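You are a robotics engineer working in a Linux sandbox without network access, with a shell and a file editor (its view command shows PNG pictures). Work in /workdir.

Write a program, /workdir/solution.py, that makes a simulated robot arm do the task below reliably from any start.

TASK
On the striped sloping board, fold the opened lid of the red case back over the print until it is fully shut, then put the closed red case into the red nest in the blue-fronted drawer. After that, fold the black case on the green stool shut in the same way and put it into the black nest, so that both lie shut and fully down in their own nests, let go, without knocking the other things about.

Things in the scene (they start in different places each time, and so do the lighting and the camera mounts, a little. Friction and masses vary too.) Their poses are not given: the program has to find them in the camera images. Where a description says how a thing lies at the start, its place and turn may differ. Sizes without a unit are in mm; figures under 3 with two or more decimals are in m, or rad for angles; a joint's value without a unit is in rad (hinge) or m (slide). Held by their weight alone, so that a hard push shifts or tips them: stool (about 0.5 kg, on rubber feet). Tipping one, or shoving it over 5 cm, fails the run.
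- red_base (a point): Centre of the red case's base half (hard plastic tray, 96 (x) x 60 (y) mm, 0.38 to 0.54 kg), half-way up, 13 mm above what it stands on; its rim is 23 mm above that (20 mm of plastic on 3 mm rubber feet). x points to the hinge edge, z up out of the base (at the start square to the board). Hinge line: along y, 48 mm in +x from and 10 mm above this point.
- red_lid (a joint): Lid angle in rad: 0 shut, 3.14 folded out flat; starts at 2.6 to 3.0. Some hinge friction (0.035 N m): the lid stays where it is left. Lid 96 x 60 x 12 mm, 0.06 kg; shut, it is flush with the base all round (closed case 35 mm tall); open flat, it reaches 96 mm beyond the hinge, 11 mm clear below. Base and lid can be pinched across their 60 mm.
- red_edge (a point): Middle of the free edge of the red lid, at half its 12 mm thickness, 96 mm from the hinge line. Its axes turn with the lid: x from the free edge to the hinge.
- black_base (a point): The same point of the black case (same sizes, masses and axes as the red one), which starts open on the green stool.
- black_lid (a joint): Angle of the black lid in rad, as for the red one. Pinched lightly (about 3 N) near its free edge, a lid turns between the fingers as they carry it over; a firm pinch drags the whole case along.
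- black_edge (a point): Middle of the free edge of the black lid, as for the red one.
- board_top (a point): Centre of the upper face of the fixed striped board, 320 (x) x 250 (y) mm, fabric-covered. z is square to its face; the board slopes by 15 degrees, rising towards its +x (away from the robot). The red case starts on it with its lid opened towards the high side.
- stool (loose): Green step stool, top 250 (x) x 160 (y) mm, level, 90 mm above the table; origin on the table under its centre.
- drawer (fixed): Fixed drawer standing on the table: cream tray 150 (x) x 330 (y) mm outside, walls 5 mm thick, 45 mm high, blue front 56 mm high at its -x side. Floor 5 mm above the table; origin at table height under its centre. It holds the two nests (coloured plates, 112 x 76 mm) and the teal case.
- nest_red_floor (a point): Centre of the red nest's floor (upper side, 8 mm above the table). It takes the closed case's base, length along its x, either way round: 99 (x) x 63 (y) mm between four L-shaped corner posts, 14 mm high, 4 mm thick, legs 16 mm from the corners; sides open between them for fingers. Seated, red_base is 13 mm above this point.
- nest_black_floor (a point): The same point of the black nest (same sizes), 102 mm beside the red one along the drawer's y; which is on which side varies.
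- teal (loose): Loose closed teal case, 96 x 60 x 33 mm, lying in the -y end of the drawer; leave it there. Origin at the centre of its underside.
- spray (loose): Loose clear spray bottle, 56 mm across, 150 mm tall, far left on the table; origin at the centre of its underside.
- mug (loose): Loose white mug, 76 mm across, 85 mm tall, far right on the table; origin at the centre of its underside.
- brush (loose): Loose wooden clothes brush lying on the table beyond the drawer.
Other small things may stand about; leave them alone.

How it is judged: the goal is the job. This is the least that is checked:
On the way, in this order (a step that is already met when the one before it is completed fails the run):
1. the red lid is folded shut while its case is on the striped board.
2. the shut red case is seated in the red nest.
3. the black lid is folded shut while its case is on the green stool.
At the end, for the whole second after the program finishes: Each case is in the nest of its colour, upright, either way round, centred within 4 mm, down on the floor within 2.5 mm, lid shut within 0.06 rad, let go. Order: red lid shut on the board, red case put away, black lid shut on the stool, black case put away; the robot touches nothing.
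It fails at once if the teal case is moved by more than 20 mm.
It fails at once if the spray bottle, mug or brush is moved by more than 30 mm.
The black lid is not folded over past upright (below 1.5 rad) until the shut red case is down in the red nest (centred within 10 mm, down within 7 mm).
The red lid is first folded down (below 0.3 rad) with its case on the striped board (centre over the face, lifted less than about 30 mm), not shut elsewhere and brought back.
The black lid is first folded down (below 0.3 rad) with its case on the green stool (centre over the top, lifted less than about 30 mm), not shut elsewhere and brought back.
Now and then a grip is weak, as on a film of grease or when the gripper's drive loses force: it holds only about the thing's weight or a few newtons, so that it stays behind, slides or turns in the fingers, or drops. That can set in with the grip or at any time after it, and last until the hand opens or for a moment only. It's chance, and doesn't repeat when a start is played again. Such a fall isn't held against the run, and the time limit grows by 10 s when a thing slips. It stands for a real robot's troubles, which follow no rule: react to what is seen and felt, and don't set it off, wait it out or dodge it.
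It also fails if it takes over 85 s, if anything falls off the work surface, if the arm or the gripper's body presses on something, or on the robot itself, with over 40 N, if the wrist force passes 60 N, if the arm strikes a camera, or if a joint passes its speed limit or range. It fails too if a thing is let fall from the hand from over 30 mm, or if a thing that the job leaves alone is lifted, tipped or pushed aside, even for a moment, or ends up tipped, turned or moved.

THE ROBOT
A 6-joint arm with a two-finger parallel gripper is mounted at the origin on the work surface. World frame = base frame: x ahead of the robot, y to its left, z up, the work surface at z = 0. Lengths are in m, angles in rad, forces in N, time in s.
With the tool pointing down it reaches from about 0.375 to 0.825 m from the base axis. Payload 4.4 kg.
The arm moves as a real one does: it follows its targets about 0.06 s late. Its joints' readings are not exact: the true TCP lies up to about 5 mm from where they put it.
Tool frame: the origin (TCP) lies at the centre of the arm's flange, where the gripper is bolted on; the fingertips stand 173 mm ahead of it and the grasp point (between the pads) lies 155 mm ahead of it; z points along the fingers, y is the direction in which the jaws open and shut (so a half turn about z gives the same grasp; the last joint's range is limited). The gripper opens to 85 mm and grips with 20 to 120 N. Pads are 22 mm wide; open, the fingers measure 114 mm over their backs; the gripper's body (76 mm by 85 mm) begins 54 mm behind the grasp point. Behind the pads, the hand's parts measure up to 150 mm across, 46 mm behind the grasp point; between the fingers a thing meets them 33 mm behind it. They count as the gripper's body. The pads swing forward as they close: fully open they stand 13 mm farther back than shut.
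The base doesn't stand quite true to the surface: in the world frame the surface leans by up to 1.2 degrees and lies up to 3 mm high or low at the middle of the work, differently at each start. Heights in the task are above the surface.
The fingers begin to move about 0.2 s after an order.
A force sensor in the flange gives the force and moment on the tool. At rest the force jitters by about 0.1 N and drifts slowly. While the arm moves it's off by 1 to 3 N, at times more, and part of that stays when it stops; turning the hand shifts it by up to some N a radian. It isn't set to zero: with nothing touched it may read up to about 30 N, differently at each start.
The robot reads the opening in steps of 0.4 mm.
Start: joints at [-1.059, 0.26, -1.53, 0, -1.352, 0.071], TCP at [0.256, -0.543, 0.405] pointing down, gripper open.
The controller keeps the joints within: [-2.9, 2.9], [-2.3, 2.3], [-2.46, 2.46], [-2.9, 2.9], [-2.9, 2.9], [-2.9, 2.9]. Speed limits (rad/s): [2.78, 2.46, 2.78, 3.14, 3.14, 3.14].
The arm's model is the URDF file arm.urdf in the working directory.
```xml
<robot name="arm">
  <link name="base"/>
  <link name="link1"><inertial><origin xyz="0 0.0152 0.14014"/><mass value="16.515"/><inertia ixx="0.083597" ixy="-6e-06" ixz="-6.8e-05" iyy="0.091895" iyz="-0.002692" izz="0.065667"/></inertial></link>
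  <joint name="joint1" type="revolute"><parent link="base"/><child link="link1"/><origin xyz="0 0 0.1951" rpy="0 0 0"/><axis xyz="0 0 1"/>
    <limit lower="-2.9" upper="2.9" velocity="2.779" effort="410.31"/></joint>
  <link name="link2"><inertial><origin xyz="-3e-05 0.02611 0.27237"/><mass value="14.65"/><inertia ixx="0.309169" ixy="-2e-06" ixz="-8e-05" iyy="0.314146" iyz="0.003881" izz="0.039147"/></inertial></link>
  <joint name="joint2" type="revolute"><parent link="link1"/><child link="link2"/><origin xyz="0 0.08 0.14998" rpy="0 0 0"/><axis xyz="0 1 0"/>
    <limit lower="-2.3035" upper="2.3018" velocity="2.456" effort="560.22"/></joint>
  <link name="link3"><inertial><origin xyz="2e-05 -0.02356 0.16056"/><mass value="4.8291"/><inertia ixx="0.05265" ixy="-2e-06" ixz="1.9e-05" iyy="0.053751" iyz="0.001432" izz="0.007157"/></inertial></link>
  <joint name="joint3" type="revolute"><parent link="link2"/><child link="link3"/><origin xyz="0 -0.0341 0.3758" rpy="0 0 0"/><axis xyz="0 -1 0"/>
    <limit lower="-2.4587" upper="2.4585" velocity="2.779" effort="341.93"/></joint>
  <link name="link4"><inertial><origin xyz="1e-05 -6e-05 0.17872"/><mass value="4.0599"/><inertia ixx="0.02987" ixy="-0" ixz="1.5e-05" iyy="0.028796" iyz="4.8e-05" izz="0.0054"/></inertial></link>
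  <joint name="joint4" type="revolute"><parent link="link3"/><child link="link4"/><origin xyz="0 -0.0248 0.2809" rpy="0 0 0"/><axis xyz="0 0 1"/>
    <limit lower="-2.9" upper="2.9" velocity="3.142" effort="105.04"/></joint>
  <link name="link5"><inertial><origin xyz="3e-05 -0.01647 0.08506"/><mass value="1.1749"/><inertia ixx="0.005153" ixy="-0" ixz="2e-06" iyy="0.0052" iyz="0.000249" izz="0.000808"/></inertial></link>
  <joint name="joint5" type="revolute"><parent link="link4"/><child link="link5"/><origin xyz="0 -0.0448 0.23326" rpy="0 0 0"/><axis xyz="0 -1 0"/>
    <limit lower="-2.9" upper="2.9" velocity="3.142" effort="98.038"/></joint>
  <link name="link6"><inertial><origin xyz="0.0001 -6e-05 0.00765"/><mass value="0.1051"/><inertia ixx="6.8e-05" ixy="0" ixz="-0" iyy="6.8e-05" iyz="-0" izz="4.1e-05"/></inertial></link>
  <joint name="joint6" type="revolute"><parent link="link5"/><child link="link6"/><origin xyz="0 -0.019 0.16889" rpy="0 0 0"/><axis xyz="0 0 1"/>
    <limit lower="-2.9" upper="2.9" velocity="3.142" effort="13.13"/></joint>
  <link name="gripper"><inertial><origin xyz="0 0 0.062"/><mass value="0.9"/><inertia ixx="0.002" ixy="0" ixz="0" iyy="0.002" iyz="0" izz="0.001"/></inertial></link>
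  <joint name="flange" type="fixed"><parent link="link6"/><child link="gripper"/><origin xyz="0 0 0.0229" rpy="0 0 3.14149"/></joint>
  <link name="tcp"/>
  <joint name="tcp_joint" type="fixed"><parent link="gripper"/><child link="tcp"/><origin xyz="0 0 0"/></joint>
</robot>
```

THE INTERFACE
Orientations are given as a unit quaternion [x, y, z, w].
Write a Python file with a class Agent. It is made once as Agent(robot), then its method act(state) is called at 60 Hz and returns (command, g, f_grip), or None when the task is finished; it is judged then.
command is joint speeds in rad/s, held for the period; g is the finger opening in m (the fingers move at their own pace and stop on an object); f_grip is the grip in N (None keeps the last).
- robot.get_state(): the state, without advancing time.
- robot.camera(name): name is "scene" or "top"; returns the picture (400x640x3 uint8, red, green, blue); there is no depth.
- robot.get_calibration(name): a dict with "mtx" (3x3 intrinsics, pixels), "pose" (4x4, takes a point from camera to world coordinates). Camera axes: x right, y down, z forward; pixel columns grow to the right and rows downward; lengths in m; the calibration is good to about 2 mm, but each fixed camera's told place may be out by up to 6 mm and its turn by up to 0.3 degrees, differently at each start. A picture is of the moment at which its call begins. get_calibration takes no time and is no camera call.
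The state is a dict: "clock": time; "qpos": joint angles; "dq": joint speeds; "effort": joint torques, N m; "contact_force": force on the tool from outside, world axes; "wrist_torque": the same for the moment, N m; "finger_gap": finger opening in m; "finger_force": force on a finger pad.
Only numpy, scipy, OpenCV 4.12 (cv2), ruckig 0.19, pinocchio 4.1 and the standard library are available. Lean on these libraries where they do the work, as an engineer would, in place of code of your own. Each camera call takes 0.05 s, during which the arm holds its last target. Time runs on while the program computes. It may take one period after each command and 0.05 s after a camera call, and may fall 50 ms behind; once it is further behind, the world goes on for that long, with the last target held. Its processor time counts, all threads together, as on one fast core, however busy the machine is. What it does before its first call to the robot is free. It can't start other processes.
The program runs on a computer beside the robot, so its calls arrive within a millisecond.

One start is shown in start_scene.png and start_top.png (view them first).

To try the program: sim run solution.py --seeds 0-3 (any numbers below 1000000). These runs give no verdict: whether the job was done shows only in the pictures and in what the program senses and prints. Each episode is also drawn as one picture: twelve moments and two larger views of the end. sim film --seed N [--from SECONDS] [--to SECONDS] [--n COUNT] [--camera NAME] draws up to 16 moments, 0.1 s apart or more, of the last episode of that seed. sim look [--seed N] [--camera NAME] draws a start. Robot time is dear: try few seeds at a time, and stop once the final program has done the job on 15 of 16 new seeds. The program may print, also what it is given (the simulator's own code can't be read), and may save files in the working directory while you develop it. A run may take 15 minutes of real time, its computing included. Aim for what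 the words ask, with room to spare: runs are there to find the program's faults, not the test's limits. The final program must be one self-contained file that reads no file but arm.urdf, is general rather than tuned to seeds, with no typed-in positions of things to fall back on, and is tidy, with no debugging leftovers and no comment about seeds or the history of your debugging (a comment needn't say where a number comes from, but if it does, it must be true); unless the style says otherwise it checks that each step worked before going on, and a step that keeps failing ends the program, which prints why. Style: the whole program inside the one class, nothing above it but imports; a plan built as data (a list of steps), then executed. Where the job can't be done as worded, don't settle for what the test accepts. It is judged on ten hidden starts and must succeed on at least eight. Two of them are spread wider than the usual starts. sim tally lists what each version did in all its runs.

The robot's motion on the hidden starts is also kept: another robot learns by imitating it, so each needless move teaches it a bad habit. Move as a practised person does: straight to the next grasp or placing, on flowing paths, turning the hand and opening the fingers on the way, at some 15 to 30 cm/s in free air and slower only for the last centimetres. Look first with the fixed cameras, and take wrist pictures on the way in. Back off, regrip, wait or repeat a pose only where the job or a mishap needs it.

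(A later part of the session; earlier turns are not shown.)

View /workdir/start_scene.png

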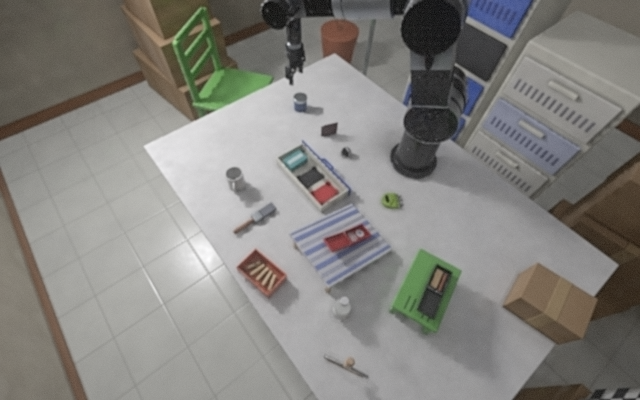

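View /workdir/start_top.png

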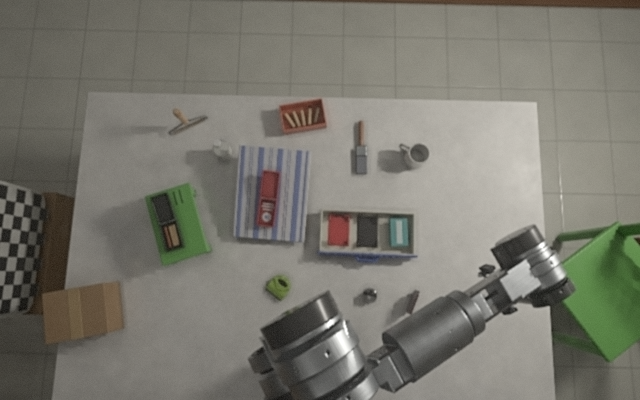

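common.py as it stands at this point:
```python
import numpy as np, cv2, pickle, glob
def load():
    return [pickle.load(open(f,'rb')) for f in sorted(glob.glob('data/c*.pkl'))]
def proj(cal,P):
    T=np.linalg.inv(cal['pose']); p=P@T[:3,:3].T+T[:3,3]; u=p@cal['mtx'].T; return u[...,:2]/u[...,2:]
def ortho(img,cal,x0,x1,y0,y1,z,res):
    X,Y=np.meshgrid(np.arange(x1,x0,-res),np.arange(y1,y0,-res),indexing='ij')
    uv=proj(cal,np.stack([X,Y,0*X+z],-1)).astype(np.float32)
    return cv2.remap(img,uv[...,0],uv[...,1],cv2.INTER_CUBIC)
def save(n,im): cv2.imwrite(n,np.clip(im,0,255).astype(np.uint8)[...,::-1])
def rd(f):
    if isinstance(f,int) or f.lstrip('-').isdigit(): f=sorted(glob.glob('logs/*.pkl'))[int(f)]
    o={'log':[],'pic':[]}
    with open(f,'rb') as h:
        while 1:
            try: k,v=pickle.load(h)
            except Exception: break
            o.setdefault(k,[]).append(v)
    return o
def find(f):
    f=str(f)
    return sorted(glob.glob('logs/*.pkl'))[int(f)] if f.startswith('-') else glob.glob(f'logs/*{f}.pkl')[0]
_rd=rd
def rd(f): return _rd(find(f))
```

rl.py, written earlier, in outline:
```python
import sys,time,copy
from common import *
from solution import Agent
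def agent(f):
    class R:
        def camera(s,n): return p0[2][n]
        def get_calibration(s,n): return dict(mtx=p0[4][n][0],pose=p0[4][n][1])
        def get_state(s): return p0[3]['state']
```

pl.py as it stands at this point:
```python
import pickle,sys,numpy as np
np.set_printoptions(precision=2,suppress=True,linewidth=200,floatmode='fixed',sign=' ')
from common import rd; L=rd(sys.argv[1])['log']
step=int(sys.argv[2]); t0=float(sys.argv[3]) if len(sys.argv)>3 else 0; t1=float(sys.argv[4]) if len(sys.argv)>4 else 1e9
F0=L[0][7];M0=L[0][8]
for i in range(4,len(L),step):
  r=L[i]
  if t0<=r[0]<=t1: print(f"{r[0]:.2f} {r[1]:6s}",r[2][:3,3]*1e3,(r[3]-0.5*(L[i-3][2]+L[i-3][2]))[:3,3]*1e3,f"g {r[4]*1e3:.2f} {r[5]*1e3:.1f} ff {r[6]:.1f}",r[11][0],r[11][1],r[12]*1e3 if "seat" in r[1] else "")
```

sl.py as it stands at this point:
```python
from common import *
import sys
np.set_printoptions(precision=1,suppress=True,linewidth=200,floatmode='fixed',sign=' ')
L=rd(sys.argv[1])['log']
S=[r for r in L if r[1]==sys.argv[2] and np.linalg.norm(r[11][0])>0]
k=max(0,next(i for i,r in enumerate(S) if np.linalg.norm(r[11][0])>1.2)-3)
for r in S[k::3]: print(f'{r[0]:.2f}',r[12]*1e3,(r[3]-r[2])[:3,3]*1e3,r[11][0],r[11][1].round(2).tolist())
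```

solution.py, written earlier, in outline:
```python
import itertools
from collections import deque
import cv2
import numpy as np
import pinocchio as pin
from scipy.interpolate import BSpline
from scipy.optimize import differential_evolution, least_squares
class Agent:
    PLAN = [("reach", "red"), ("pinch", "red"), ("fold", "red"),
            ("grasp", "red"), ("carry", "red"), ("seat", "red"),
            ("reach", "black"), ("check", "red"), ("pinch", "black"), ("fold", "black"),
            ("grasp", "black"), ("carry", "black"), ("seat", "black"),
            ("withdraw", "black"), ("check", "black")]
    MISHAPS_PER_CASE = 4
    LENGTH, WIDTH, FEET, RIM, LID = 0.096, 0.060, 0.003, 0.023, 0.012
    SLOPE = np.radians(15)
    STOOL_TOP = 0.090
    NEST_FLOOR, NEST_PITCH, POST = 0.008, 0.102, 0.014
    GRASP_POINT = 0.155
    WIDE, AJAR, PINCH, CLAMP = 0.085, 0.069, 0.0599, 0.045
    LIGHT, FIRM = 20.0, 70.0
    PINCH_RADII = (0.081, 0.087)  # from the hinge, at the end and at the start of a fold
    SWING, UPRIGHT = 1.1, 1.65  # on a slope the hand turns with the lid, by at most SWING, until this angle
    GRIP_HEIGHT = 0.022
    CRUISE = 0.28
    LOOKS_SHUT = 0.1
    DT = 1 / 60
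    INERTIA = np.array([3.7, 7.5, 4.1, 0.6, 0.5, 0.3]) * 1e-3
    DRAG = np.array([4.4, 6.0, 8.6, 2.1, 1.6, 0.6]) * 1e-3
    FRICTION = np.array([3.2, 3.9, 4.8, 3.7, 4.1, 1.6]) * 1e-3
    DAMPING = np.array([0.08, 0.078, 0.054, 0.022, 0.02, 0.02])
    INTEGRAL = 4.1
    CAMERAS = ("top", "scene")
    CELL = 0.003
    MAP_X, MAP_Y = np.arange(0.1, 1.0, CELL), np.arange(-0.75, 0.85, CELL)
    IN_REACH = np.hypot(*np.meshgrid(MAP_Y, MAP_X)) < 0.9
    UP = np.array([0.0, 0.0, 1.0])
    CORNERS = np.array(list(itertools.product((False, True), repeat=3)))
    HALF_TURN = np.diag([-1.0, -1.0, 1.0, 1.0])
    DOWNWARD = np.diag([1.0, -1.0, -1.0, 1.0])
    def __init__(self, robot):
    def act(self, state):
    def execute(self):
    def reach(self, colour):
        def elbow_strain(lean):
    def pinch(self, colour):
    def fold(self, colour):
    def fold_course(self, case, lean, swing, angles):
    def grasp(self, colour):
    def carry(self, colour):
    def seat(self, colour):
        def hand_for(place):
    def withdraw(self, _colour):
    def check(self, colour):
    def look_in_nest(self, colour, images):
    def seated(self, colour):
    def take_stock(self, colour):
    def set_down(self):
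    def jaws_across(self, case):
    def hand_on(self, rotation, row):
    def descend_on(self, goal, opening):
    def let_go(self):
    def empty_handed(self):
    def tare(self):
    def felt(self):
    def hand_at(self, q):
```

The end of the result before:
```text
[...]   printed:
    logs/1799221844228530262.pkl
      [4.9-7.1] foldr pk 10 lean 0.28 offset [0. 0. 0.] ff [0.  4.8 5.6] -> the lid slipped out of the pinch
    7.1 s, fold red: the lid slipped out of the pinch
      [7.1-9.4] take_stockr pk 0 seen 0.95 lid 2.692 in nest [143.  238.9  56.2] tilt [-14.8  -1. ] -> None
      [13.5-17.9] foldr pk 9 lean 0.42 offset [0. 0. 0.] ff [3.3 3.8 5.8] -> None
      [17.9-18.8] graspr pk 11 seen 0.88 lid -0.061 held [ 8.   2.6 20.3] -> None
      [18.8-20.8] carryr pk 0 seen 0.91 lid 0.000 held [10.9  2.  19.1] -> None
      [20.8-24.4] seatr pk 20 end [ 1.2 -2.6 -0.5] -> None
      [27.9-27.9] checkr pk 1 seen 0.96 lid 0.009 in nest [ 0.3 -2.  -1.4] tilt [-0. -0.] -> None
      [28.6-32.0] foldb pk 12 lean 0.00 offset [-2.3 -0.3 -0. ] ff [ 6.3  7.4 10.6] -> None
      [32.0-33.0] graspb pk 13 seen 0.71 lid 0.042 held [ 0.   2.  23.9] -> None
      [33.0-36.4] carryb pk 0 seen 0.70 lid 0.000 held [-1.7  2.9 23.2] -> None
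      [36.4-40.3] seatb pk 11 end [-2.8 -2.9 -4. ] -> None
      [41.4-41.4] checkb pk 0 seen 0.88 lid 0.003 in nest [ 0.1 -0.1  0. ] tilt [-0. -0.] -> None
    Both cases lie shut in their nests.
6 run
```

```bash
cd /workdir; cat > sn.py <<'E'
# show logged pictures: log:tagprefix ... centred on last fitted case
from common import *
from solution import Agent
from rl import tile
import sys
a=Agent.__new__(Agent); T=[]
for spec in sys.argv[1:]:
  f,*tags=spec.split(':'); last={}
  with open(find(f),'rb') as h:
    while 1:
        try: k,v=pickle.load(h)
        except Exception: break
        if k=='pic': im=v[2]
        if k=='fit' and len(v[3])==1 and any(v[0].startswith(t) for t in tags):
            a.cameras=v[5]; t=tile(a,v[3][0],im,S=6,W=26); cv2.putText(t,f'{f[-3:]} {v[0]} {v[1]:.1f}',(5,20),0,0.6,(0,255,0),2); last[v[1]]=t
  T+=last.values()
while len(T)>6 and len(T)%6: T.append(T[0]*0)
save('t.png',np.vstack([np.hstack(T[i:i+6]) for i in range(0,len(T),6)]))
E
python3 sn.py 581051:checkb:take 689600:check:take 253118:take:graspb:carryb; python3 pl.py 253118 4 21 24; python3 pl.py 530262 4 4.4 7.2;python3 sl.py 253118 seatb
```

View /workdir/t.png

```text
21.00 pinchb [ 365.58  270.34  129.99] [-0.17  1.27  0.35] g 59.90 61.5 ff 0.2 [-0.32 -0.14  0.10] [-0.08  0.03 -0.01] 
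21.07 foldb  [ 365.60  270.35  130.10] [ 0.44  0.74  0.46] g 59.90 60.0 ff 4.8 [-1.94 -0.17 -0.44] [ 0.10  0.38  0.21] 
21.13 foldb  [ 365.73  270.43  130.82] [ 0.84  0.33  0.52] g 59.90 60.0 ff 4.6 [-2.19  0.59 -0.86] [ 0.13  0.38  0.22] 
21.20 foldb  [ 366.15  270.68  132.89] [ 0.82  0.11  0.12] g 59.90 60.0 ff 4.4 [-0.31  1.19 -1.16] [ 0.26  0.11  0.16] 
21.27 foldb  [ 367.05  271.21  136.73] [ 0.04 -0.58 -0.60] g 59.90 60.0 ff 4.3 [ 0.99  0.86 -2.34] [ 0.23 -0.12  0.03] 
21.33 foldb  [ 368.61  272.14  142.19] [-0.34 -0.79 -0.96] g 59.90 60.0 ff 4.3 [-1.34 -1.23 -1.83] [-0.18  0.29 -0.04] 
21.40 foldb  [ 370.92  273.51  148.65] [-0.38 -0.64 -1.03] g 59.90 60.0 ff 4.4 [-1.66 -1.71 -1.19] [-0.28  0.36 -0.06] 
21.47 foldb  [ 373.81  275.23  155.17] [-0.18 -0.27 -0.87] g 59.90 60.0 ff 4.5 [-1.86 -1.60 -0.71] [-0.27  0.35 -0.04] 
21.53 foldb  [ 377.16  277.22  161.38] [-0.04 -0.00 -0.38] g 59.90 60.0 ff 4.6 [-1.63 -1.96 -0.66] [-0.31  0.33 -0.05] 
21.60 foldb  [ 380.95  279.48  167.24] [-0.10  0.05 -0.02] g 59.90 60.0 ff 4.7 [-1.84 -2.05 -0.74] [-0.33  0.36 -0.05] 
21.67 foldb  [ 385.14  281.97  172.71] [-0.38 -0.14 -0.17] g 59.90 60.0 ff 4.6 [-1.42 -2.05 -0.20] [-0.33  0.38 -0.05] 
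21.73 foldb  [ 389.72  284.69  177.75] [-0.72 -0.39 -0.57] g 59.90 60.0 ff 4.4 [-2.12 -2.77 -0.13] [-0.36  0.43 -0.04] 
21.80 foldb  [ 394.64  287.62  182.32] [-0.98 -0.59 -0.91] g 59.90 60.0 ff 4.3 [-2.00 -3.03  0.36] [-0.41  0.43 -0.06] 
21.87 foldb  [ 399.88  290.73  186.40] [-1.12 -0.69 -1.03] g 59.90 60.0 ff 4.6 [-2.45 -2.58  1.53] [-0.40  0.49 -0.04] 
21.93 foldb  [ 405.24  293.92  189.86] [-1.20 -0.74 -0.95] g 59.90 60.0 ff 4.8 [-3.09 -1.98  1.66] [-0.39  0.58 -0.04] 
22.00 foldb  [ 410.19  296.87  192.45] [-1.14 -0.69 -0.69] g 59.90 60.0 ff 5.0 [-3.02 -2.49  3.22] [-0.51  0.62 -0.03] 
22.07 foldb  [ 415.42  299.98  194.14] [-1.02 -0.63 -0.37] g 59.90 60.0 ff 5.1 [-3.14 -4.18  4.64] [-0.61  0.61 -0.03] 
22.13 foldb  [ 421.26  303.45  195.47] [-1.26 -0.81 -0.15] g 59.90 60.0 ff 5.3 [-3.30 -4.60  5.53] [-0.72  0.64 -0.02] 
22.20 foldb  [ 427.14  306.95  196.25] [-1.30 -0.82  0.13] g 59.90 60.0 ff 5.4 [-3.01 -3.58  6.53] [-0.67  0.56 -0.00] 
22.27 foldb  [ 432.93  310.39  196.48] [-1.11 -0.69  0.44] g 59.90 60.0 ff 5.6 [-2.33 -4.18  6.75] [-0.66  0.50 -0.00] 
22.33 foldb  [ 438.69  313.82  196.17] [-1.00 -0.62  0.64] g 59.90 60.0 ff 5.8 [-1.97 -3.73  8.01] [-0.60  0.47  0.01] 
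22.40 foldb  [ 444.45  317.24  195.43] [-0.93 -0.58  0.81] g 59.90 60.0 ff 5.9 [-1.68 -3.29  8.08] [-0.51  0.42  0.01] 
22.47 foldb  [ 450.16  320.64  194.11] [-0.88 -0.54  0.98] g 59.90 60.0 ff 5.5 [-0.90 -2.90  7.31] [-0.42  0.31  0.02] 
22.53 foldb  [ 455.80  323.99  192.15] [-0.92 -0.56  1.23] g 59.90 60.0 ff 5.4 [-0.66 -2.43  8.00] [-0.36  0.21  0.03] 
22.60 foldb  [ 461.23  327.22  189.99] [-1.20 -0.81  1.41] g 59.90 60.0 ff 5.6 [-0.02 -2.35  8.65] [-0.30  0.12  0.02] 
22.67 foldb  [ 466.08  330.11  187.36] [-0.86 -0.55  1.40] g 59.90 60.0 ff 4.9 [ 0.86 -1.71  6.64] [-0.23  0.02  0.01] 
22.73 foldb  [ 471.04  333.06  184.64] [-0.66 -0.47  1.43] g 59.90 60.0 ff 4.5 [ 1.26 -1.92  6.45] [-0.26 -0.11  0.02] 
22.80 foldb  [ 476.24  336.15  181.12] [-0.81 -0.54  1.53] g 59.90 60.0 ff 4.1 [ 1.56 -1.22  5.59] [-0.22 -0.13  0.03] 
22.87 foldb  [ 481.25  339.13  177.02] [-0.75 -0.51  1.79] g 59.90 60.0 ff 3.7 [ 1.50 -0.56  5.17] [-0.21 -0.23  0.03] 
22.93 foldb  [ 485.97  341.94  172.39] [-0.56 -0.38  1.93] g 59.90 60.0 ff 3.5 [ 2.06 -1.30  4.83] [-0.21 -0.31  0.02] 
23.00 foldb  [ 490.35  344.54  167.25] [-0.32 -0.22  1.91] g 59.90 60.0 ff 3.4 [ 2.32 -1.35  4.24] [-0.17 -0.40  0.02] 
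23.07 foldb  [ 494.36  346.93  161.63] [-0.37 -0.28  1.83] g 59.90 60.0 ff 3.4 [ 2.90 -0.94  4.13] [-0.17 -0.50  0.04] 
23.13 foldb  [ 497.87  349.02  155.71] [-0.43 -0.32  1.84] g 59.90 60.0 ff 3.6 [ 3.36 -0.46  4.05] [-0.13 -0.56  0.03] 
23.20 foldb  [ 500.62  350.65  150.17] [-0.35 -0.29  1.80] g 59.90 60.0 ff 3.7 [ 4.59 -0.02  4.73] [-0.09 -0.64  0.01] 
23.27 foldb  [ 502.57  351.81  145.50] [-0.04 -0.11  1.66] g 59.90 60.0 ff 3.1 [ 5.76  0.47  5.99] [ 0.05 -0.75  0.03] 
23.33 foldb  [ 503.95  352.63  141.64] [ 0.12  0.01  1.54] g 59.90 60.0 ff 3.1 [ 4.66  0.93  4.35] [ 0.21 -0.58  0.01] 
23.40 foldb  [ 504.93  353.21  138.49] [ 0.16  0.10  1.40] g 59.90 60.0 ff 3.5 [ 2.95  0.68  3.22] [ 0.14 -0.37  0.05] 
23.47 foldb  [ 505.64  353.64  135.93] [ 0.24  0.19  1.29] g 59.90 60.0 ff 3.7 [ 3.64  0.70  3.45] [ 0.13 -0.44  0.06] 
23.53 foldb  [ 506.17  353.95  133.79] [ 0.28  0.21  1.35] g 59.90 60.0 ff 4.7 [ 4.34  0.36  4.82] [ 0.06 -0.49  0.06] 
23.60 foldb  [ 506.62  354.22  132.15] [ 0.46  0.15  1.74] g 59.90 60.0 ff 9.1 [ 6.88 -6.21 15.36] [-1.16 -0.87  0.09] 
23.67 foldb  [ 507.02  354.45  130.33] [ 0.70  0.08  1.95] g 59.90 60.0 ff 7.0 [ 2.88 -3.62  8.81] [-0.53 -0.26  0.14] 
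23.73 foldb  [ 507.37  354.67  128.56] [ 0.96  0.22  2.20] g 59.90 60.0 ff 8.5 [ 6.92 -4.63 13.88] [-0.81 -0.95  0.13] 
23.80 foldb  [ 507.69  354.85  126.70] [ 1.28  0.35  2.39] g 59.90 60.0 ff 10.0 [ 8.76 -5.22 17.32] [-0.97 -1.25  0.11] 
23.87 foldb  [ 508.20  355.05  126.55] [ 1.69  0.44  2.69] g 59.90 60.0 ff 11.4 [ 9.01 -2.80 20.50] [-0.60 -1.30  0.06] 
23.93 foldb  [ 509.44  355.33  131.90] [ 1.36  0.36  0.49] g 59.90 60.0 ff 11.3 [ 3.48 -1.52  8.37] [-0.31 -0.43  0.04] 
24.00 take_stockb [ 509.44  355.33  131.90] [-0.03 -0.52 -1.15] g 69.00 60.0 ff 11.2 [ 0.23  0.05 -4.09] [ 0.06 -0.14  0.02] 
4.42 pinchr [ 688.61   26.69  140.93] [ 0.43 -0.11  0.84] g 76.00 85.1 ff 0.0 [-0.10  0.01  0.13] [-0.01  0.01 -0.01] 
4.49 pinchr [ 688.61   26.69  140.93] [ 0.39 -0.11  0.71] g 72.00 85.1 ff 0.0 [-0.14 -0.08 -0.05] [-0.00  0.00 -0.00] 
4.56 pinchr [ 688.61   26.69  140.93] [ 0.34 -0.12  0.53] g 68.00 81.3 ff 0.0 [-0.11  0.19 -0.09] [-0.01  0.02 -0.00] 
4.62 pinchr [ 688.61   26.69  140.93] [ 0.33 -0.10  0.44] g 64.00 77.4 ff 0.0 [-0.17 -0.27 -0.01] [-0.02  0.01 -0.00] 
4.69 pinchr [ 688.61   26.69  140.93] [ 0.31  0.17  0.41] g 60.00 73.5 ff 0.0 [-0.09  0.06  0.20] [-0.01  0.01 -0.00] 
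4.76 pinchr [ 688.61   26.69  140.93] [ 0.28  0.46  0.39] g 59.90 69.3 ff 0.0 [-0.12  0.08 -0.17] [-0.01  0.01 -0.01] 
4.83 pinchr [ 688.61   26.69  140.93] [ 0.29  0.56  0.41] g 59.90 65.4 ff 0.0 [-0.10  0.15 -0.06] [ 0.00  0.02  0.02] 
4.89 pinchr [ 688.61   26.69  140.93] [ 0.28  0.59  0.41] g 59.90 61.5 ff 0.0 [-0.30  0.02 -0.03] [-0.00 -0.01 -0.01] 
4.96 foldr  [ 688.57   26.69  140.99] [ 0.29  0.62  0.40] g 59.90 60.0 ff 5.1 [ 1.23  1.11  1.03] [ 0.23 -0.14 -0.14] 
5.03 foldr  [ 688.35   26.68  141.38] [ 0.25  0.60 -0.12] g 59.90 60.0 ff 5.1 [ 1.28  0.61  1.27] [ 0.20 -0.14 -0.09] 
5.09 foldr  [ 687.84   26.66  142.29] [ 0.24  0.42 -1.23] g 59.90 60.0 ff 5.4 [ 1.59  0.72  1.44] [ 0.27 -0.12 -0.12] 
5.16 foldr  [ 686.91   26.62  143.87] [-0.06  0.11 -2.05] g 59.90 60.0 ff 5.5 [ 1.54  0.90  0.21] [ 0.36 -0.10 -0.20] 
5.22 foldr  [ 685.57   26.56  146.01] [-0.26 -0.19 -2.65] g 59.90 60.0 ff 5.5 [ 1.52  1.12  0.19] [ 0.36 -0.11 -0.20] 
5.29 foldr  [ 683.88   26.49  148.56] [-0.43 -0.46 -2.88] g 59.90 60.0 ff 5.6 [ 1.09  1.65 -0.44] [ 0.40 -0.10 -0.21] 
5.36 foldr  [ 681.69   26.39  151.57] [-0.41 -0.51 -2.81] g 59.90 60.0 ff 5.5 [ 0.91  0.64 -0.06] [ 0.32 -0.12 -0.17] 
5.42 foldr  [ 678.92   26.28  155.04] [-0.25 -0.45 -2.66] g 59.90 60.0 ff 5.4 [ 1.06  0.44 -0.19] [ 0.28 -0.06 -0.17] 
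5.49 foldr  [ 675.55   26.14  158.81] [-0.02 -0.39 -2.50] g 59.90 60.0 ff 5.3 [ 1.03  0.78 -0.51] [ 0.27 -0.07 -0.17] 
5.56 foldr  [ 671.79   25.99  162.55] [ 0.11 -0.34 -2.28] g 59.90 60.0 ff 5.2 [ 0.24  0.73 -0.52] [ 0.23 -0.02 -0.17] 
5.62 foldr  [ 667.79   25.84  166.07] [ 0.12 -0.27 -1.82] g 59.90 60.0 ff 5.2 [-0.76  0.45 -1.46] [ 0.16  0.23 -0.15] 
5.69 foldr  [ 663.59   25.67  169.33] [ 0.25 -0.20 -1.37] g 59.90 60.0 ff 5.1 [-1.94  0.48 -2.62] [ 0.14  0.38 -0.11] 
5.76 foldr  [ 659.19   25.50  172.34] [ 0.54 -0.17 -1.15] g 59.90 60.0 ff 5.1 [-1.65  0.51 -1.77] [ 0.14  0.42 -0.11] 
5.83 foldr  [ 654.61   25.33  175.07] [ 0.75 -0.15 -1.18] g 59.90 60.0 ff 5.2 [ 0.06  1.45 -0.49] [ 0.19  0.30 -0.11] 
5.89 foldr  [ 649.88   25.15  177.51] [ 1.03 -0.17 -1.12] g 59.90 60.0 ff 5.1 [ 0.10  1.37  1.17] [ 0.20  0.13 -0.06] 
5.96 foldr  [ 645.01   24.97  179.66] [ 1.21 -0.16 -0.93] g 59.90 60.0 ff 5.0 [ 0.58  0.82  2.03] [ 0.15  0.12 -0.03] 
6.03 foldr  [ 640.02   24.79  181.51] [ 1.33 -0.16 -0.73] g 59.90 60.0 ff 5.0 [ 0.64  0.38  2.42] [ 0.09  0.13 -0.02] 
6.09 foldr  [ 634.92   24.60  183.05] [ 1.45 -0.17 -0.47] g 59.90 60.0 ff 4.9 [-0.27  0.00  2.92] [ 0.04  0.13 -0.03] 
6.16 foldr  [ 629.78   24.42  184.27] [ 1.57 -0.18 -0.20] g 59.90 60.0 ff 4.8 [ 0.16  0.12  3.73] [-0.03  0.10 -0.03] 
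6.22 foldr  [ 624.88   24.24  185.13] [ 1.62 -0.20  0.06] g 59.90 60.0 ff 4.7 [-0.47 -0.10  5.09] [-0.10  0.07 -0.07] 
6.29 foldr  [ 620.13   24.08  185.37] [ 1.60 -0.23  0.40] g 59.90 60.0 ff 4.6 [-0.65 -0.78  4.55] [-0.21  0.11 -0.13] 
6.36 foldr  [ 615.52   23.92  185.26] [ 1.92 -0.26  0.96] g 59.90 60.0 ff 4.5 [ 0.15 -0.81  6.83] [-0.23 -0.11 -0.16] 
6.42 foldr  [ 610.91   23.75  185.38] [ 2.14 -0.32  1.31] g 59.90 60.0 ff 4.5 [-0.73 -1.77  9.76] [-0.18 -0.36 -0.14] 
6.49 foldr  [ 605.94   23.58  185.94] [ 2.16 -0.41  1.11] g 59.90 60.0 ff 4.3 [-0.85 -2.28  9.42] [-0.23 -0.36 -0.27] 
6.56 foldr  [ 601.13   23.42  185.03] [ 1.89 -0.39  0.97] g 59.90 60.0 ff 3.8 [-1.19 -1.72  3.25] [-0.19  0.26 -0.19] 
6.62 foldr  [ 596.39   23.26  183.86] [ 2.03 -0.05  1.44] g 59.90 60.0 ff 2.5 [-2.18 -1.15  2.80] [-0.20  0.42 -0.21] 
6.69 foldr  [ 592.35   23.13  180.87] [  9.49   0.31  11.64] g 59.90 60.0 ff 2.5 [-5.17 -0.12 -5.87] [-0.07  1.54 -0.00] 
6.76 foldr  [ 588.22   23.00  177.56] [ 25.69   2.12  34.30] g 59.90 60.0 ff 1.9 [-2.01  0.67 -0.62] [-0.06  1.13  0.03] 
6.83 foldr  [ 584.01   22.88  173.89] [ 38.89   3.76  53.07] g 59.88 60.0 ff 0.0 [-2.52 -0.04  2.05] [-0.03  0.65  0.04] 
6.89 foldr  [ 579.62   22.74  171.16] [ 46.96   4.84  64.69] g 59.87 60.0 ff 0.0 [-1.28 -1.26  3.63] [-0.06  0.55 -0.02] 
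6.96 foldr  [ 575.41   22.60  168.66] [ 46.20   4.35  61.95] g 59.86 60.0 ff 0.0 [-1.33  0.12  4.31] [-0.01  0.56  0.03] 
7.03 foldr  [ 572.10   22.50  165.48] [ 38.40   3.21  49.85] g 59.84 60.0 ff 0.0 [-1.26  0.43  2.49] [-0.01  0.64  0.01] 
7.09 foldr  [ 569.48   22.43  162.07] [ 25.42   2.35  32.45] g 59.83 60.0 ff 0.0 [-1.16  0.50  2.21] [-0.00  0.61  0.03] 
7.16 take_stockr [ 568.93   22.41  161.21] [ 10.98   1.03  14.26] g 59.82 60.0 ff 0.0 [ 0.00  0.00  0.00] [ 0.00  0.00  0.00] 
34.32 [  3.6   5.8  19.4] [ 0.8  0.4  1.2] [-0.2  0.2  0.7] [0.05, 0.03, 0.01]
34.37 [  3.4   5.5  19.3] [ 1.0  0.7  1.0] [-0.1  0.2  3.1] [0.15, 0.07, 0.0]
34.42 [  3.0   5.1  19.3] [ 1.3  0.8  0.8] [ 0.5  1.1  3.9] [0.31, -0.05, -0.03]
34.47 [  2.7   4.8  19.3] [ 1.4  0.8  0.5] [ 1.4  0.6  4.4] [0.28, -0.25, -0.06]
34.52 [  2.3   4.4  19.4] [ 1.3  0.7  0.0] [ 2.4  0.2  5.9] [0.26, -0.38, -0.09]
34.57 [  2.0   4.0  19.6] [ 1.2  0.7 -0.3] [ 2.6  0.0  5.1] [0.16, -0.46, -0.09]
34.62 [  1.6   3.7  19.5] [ 1.0  0.5 -0.0] [ 1.5  0.7  2.1] [0.13, -0.26, -0.06]
34.67 [  1.2   3.3  19.3] [ 0.7  0.1  0.4] [ 0.3 -0.0 -0.1] [0.01, -0.08, -0.01]
34.72 [  0.9   3.0  19.1] [ 0.4 -0.1  0.7] [ 0.5  0.2 -0.5] [-0.04, -0.04, -0.02]
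34.77 [  0.5   2.6  18.9] [ 0.6 -0.2  1.0] [ 0.0  0.1 -0.7] [-0.04, -0.02, -0.0]
34.82 [  0.2   2.2  18.3] [ 0.9 -0.2  1.6] [-0.0 -0.0 -0.7] [-0.06, -0.03, -0.01]
34.87 [-0.1  1.9 17.7] [ 1.0 -0.1  1.9] [ 0.1  0.2 -0.7] [-0.03, -0.03, -0.02]
34.92 [-0.3  1.5 17.1] [ 1.0 -0.0  2.1] [ 0.3  0.5 -0.1] [0.09, -0.07, -0.02]
34.97 [-0.5  1.2 16.6] [ 1.2  0.0  2.4] [-0.0  0.7  1.1] [0.18, -0.02, 0.01]
35.02 [-0.7  0.8 16.2] [ 1.4  0.1  2.4] [ 0.5  1.5  2.3] [0.33, -0.04, -0.0]
35.07 [-0.9  0.5 15.7] [ 1.4  0.1  2.3] [-0.1 -0.7 -1.6] [-0.25, 0.08, -0.0]
35.12 [-1.1  0.2 15.1] [ 1.3 -0.1  2.3] [ 0.4 -1.0 -0.3] [-0.22, -0.04, -0.01]
35.17 [-1.2 -0.2 14.5] [ 1.0 -0.0  1.9] [ 0.4 -0.3 -0.7] [-0.11, -0.02, 0.0]
35.22 [-1.4 -0.5 13.9] [ 0.8  0.1  1.5] [ 0.0 -0.2 -1.2] [-0.06, -0.02, -0.01]
35.27 [-1.6 -0.9 13.3] [ 0.6  0.2  1.1] [ 0.1  0.0 -1.2] [-0.04, -0.02, -0.02]
35.32 [-1.8 -1.2 12.7] [ 0.5  0.3  0.9] [ 0.0  0.0 -0.9] [-0.06, -0.02, 0.01]
35.37 [-2.0 -1.6 12.1] [ 0.5  0.4  0.9] [ 0.3 -0.0 -1.0] [-0.05, -0.02, -0.01]
35.42 [-2.2 -1.9 11.5] [ 0.5  0.4  0.9] [ 0.3 -0.2 -0.7] [-0.06, -0.03, -0.02]
35.47 [-2.4 -2.3 10.9] [ 0.6  0.4  1.0] [ 0.3 -0.2 -0.8] [-0.05, -0.03, -0.01]
35.52 [-2.5 -2.6 10.3] [ 0.8  0.5  1.2] [ 0.1 -0.1 -0.9] [-0.07, -0.02, -0.01]
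35.57 [-2.7 -2.9  9.7] [ 0.9  0.5  1.3] [ 0.3  0.1 -0.9] [-0.06, -0.03, -0.01]
35.62 [-2.9 -3.3  9.1] [ 0.9  0.2  1.5] [ 0.3  0.5 -0.3] [0.06, -0.03, 0.01]
35.67 [-3.1 -3.1  8.5] [ 0.8 -0.2  1.6] [ 1.2  6.4  2.8] [1.09, -0.24, -0.01]
35.72 [-3.3 -2.9  7.9] [ 0.8 -0.4  1.6] [ 1.4  6.2  2.3] [1.06, -0.26, -0.0]
35.77 [-3.5 -2.7  7.3] [ 0.7 -0.5  1.6] [ 1.2  4.6  1.3] [0.79, -0.28, 0.01]
35.82 [-3.6 -2.6  6.7] [ 0.6 -0.7  1.5] [ 1.7  4.5  1.5] [0.73, -0.32, 0.0]
35.87 [-3.9 -2.4  6.6] [ 0.7 -0.7  0.8] [ 2.1  2.4  9.1] [0.31, -0.39, 0.0]
35.92 [-4.3 -2.4  6.8] [ 1.2 -0.4  0.2] [ 0.7 -2.6 14.7] [-0.69, -0.0, 0.04]
35.97 [-4.6 -2.4  7.1] [ 1.7 -0.5  0.3] [ 1.4  0.9  7.9] [0.07, -0.24, 0.01]
36.02 [-5.0 -2.3  6.9] [ 1.9 -0.6  0.9] [ 1.8 -1.4  2.7] [-0.33, -0.33, 0.02]
36.07 [-5.3 -2.3  6.8] [ 1.8 -0.4  1.1] [ 1.9 -0.5  3.1] [-0.21, -0.34, 0.01]
36.12 [-5.7 -2.3  6.7] [ 1.5 -0.3  0.9] [ 2.9 -0.9  5.7] [-0.23, -0.49, 0.01]
36.17 [-6.1 -2.3  6.9] [ 1.7 -0.2  0.5] [ 4.6 -0.4  7.5] [-0.15, -0.84, 0.01]
36.22 [-6.4 -2.3  6.9] [ 1.6 -0.1  0.8] [ 2.3 -1.3  3.8] [-0.29, -0.42, 0.01]
36.27 [-6.8 -2.3  6.7] [ 1.3  0.2  1.4] [ 0.7 -0.1  0.7] [-0.08, -0.14, 0.0]
36.32 [-7.1 -2.3  6.5] [ 1.1  0.3  1.8] [ 0.4 -0.2  0.1] [-0.07, -0.1, 0.0]
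36.37 [-7.5 -2.3  6.3] [ 1.0  0.4  1.9] [ 0.7 -0.2  0.0] [-0.11, -0.12, 0.02]
36.42 [-7.9 -2.3  5.9] [ 1.1  0.4  2.2] [ 1.0  0.4  0.8] [-0.02, -0.21, 0.0]
36.47 [-8.1 -2.7  5.3] [ 1.3  0.3  2.8] [ 0.2  0.2  0.7] [0.06, -0.0, -0.01]
36.52 [-8.1 -3.0  5.1] [ 1.2  0.4  2.6] [ 0.2  2.5  5.4] [0.5, -0.0, -0.04]
36.57 [-8.1 -3.4  5.4] [ 1.1  1.0  1.8] [  0.2   2.1  15.3] [0.46, 0.11, -0.06]
36.62 [-8.1 -3.8  5.6] [ 1.2  1.2  1.5] [  1.9   7.0  15.4] [1.47, -0.27, -0.12]
36.67 [-8.1 -4.1  5.9] [ 1.0  1.2  1.2] [  3.9   5.7  15.0] [1.22, -0.64, -0.13]
36.72 [-8.1 -4.5  6.1] [ 0.9  1.6  0.8] [  6.5   6.0  15.8] [1.22, -1.13, -0.11]
36.77 [-8.1 -4.8  6.3] [ 0.7  1.6  0.5] [  1.7   6.4  11.6] [1.24, -0.23, -0.1]
36.82 [-8.1 -5.2  6.4] [ 0.5  1.8  0.4] [  4.7   9.1  10.8] [1.65, -0.87, -0.04]
36.87 [-8.1 -5.2  6.4] [ 0.5  1.5 -0.1] [  3.1  13.9  10.5] [2.56, -0.61, -0.06]
36.92 [-8.1 -5.2  6.4] [ 0.6  1.5  0.1] [  2.7  14.6   8.1] [2.72, -0.47, -0.05]
36.97 [-8.1 -5.2  6.4] [ 0.6  1.5  0.1] [  2.5  14.6   7.6] [2.7, -0.45, -0.05]
37.02 [-8.1 -5.2  6.4] [ 0.6  1.5  0.1] [  2.6  14.5   7.4] [2.72, -0.46, -0.05]
37.07 [-8.1 -5.2  6.4] [ 0.5  1.4  0.2] [-0.4  9.5  5.8] [1.7, 0.07, -0.08]
37.12 [-8.1 -5.2  6.4] [ 0.5  1.1  0.2] [ 0.4 -0.1  3.8] [0.01, 0.18, -0.0]
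37.17 [-8.1 -5.2  6.4] [ 0.4  0.8  0.2] [ 0.4 -0.1  3.8] [-0.0, 0.19, -0.0]
```

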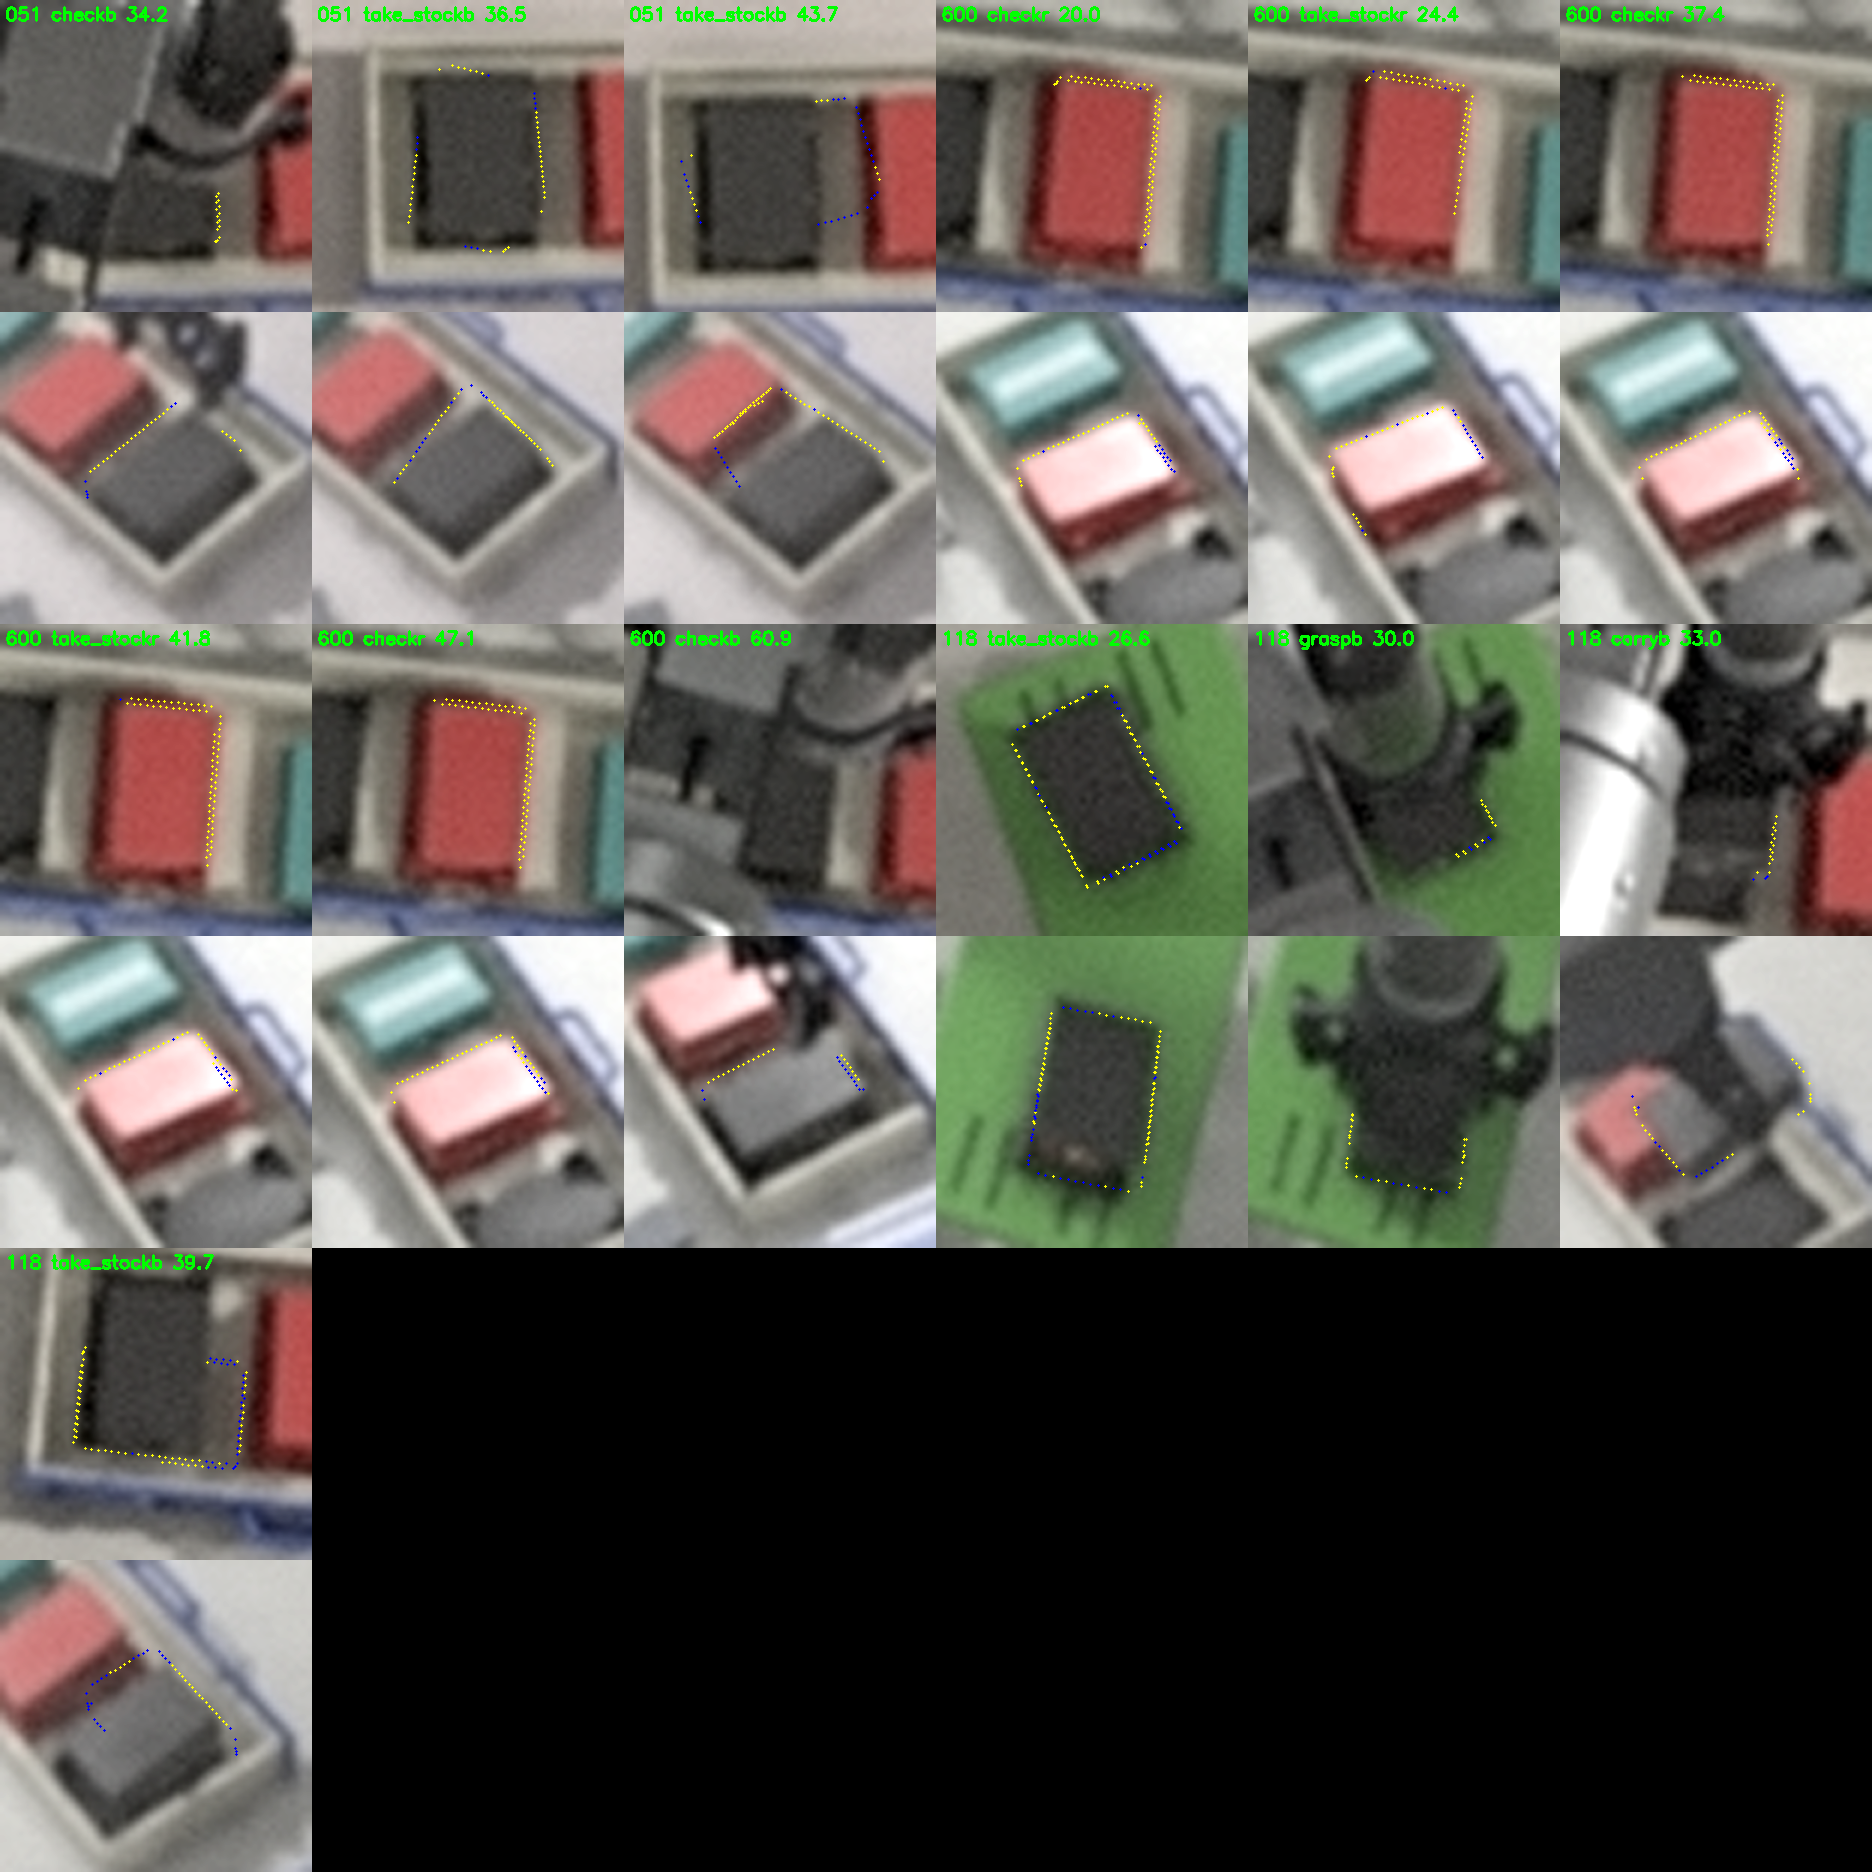

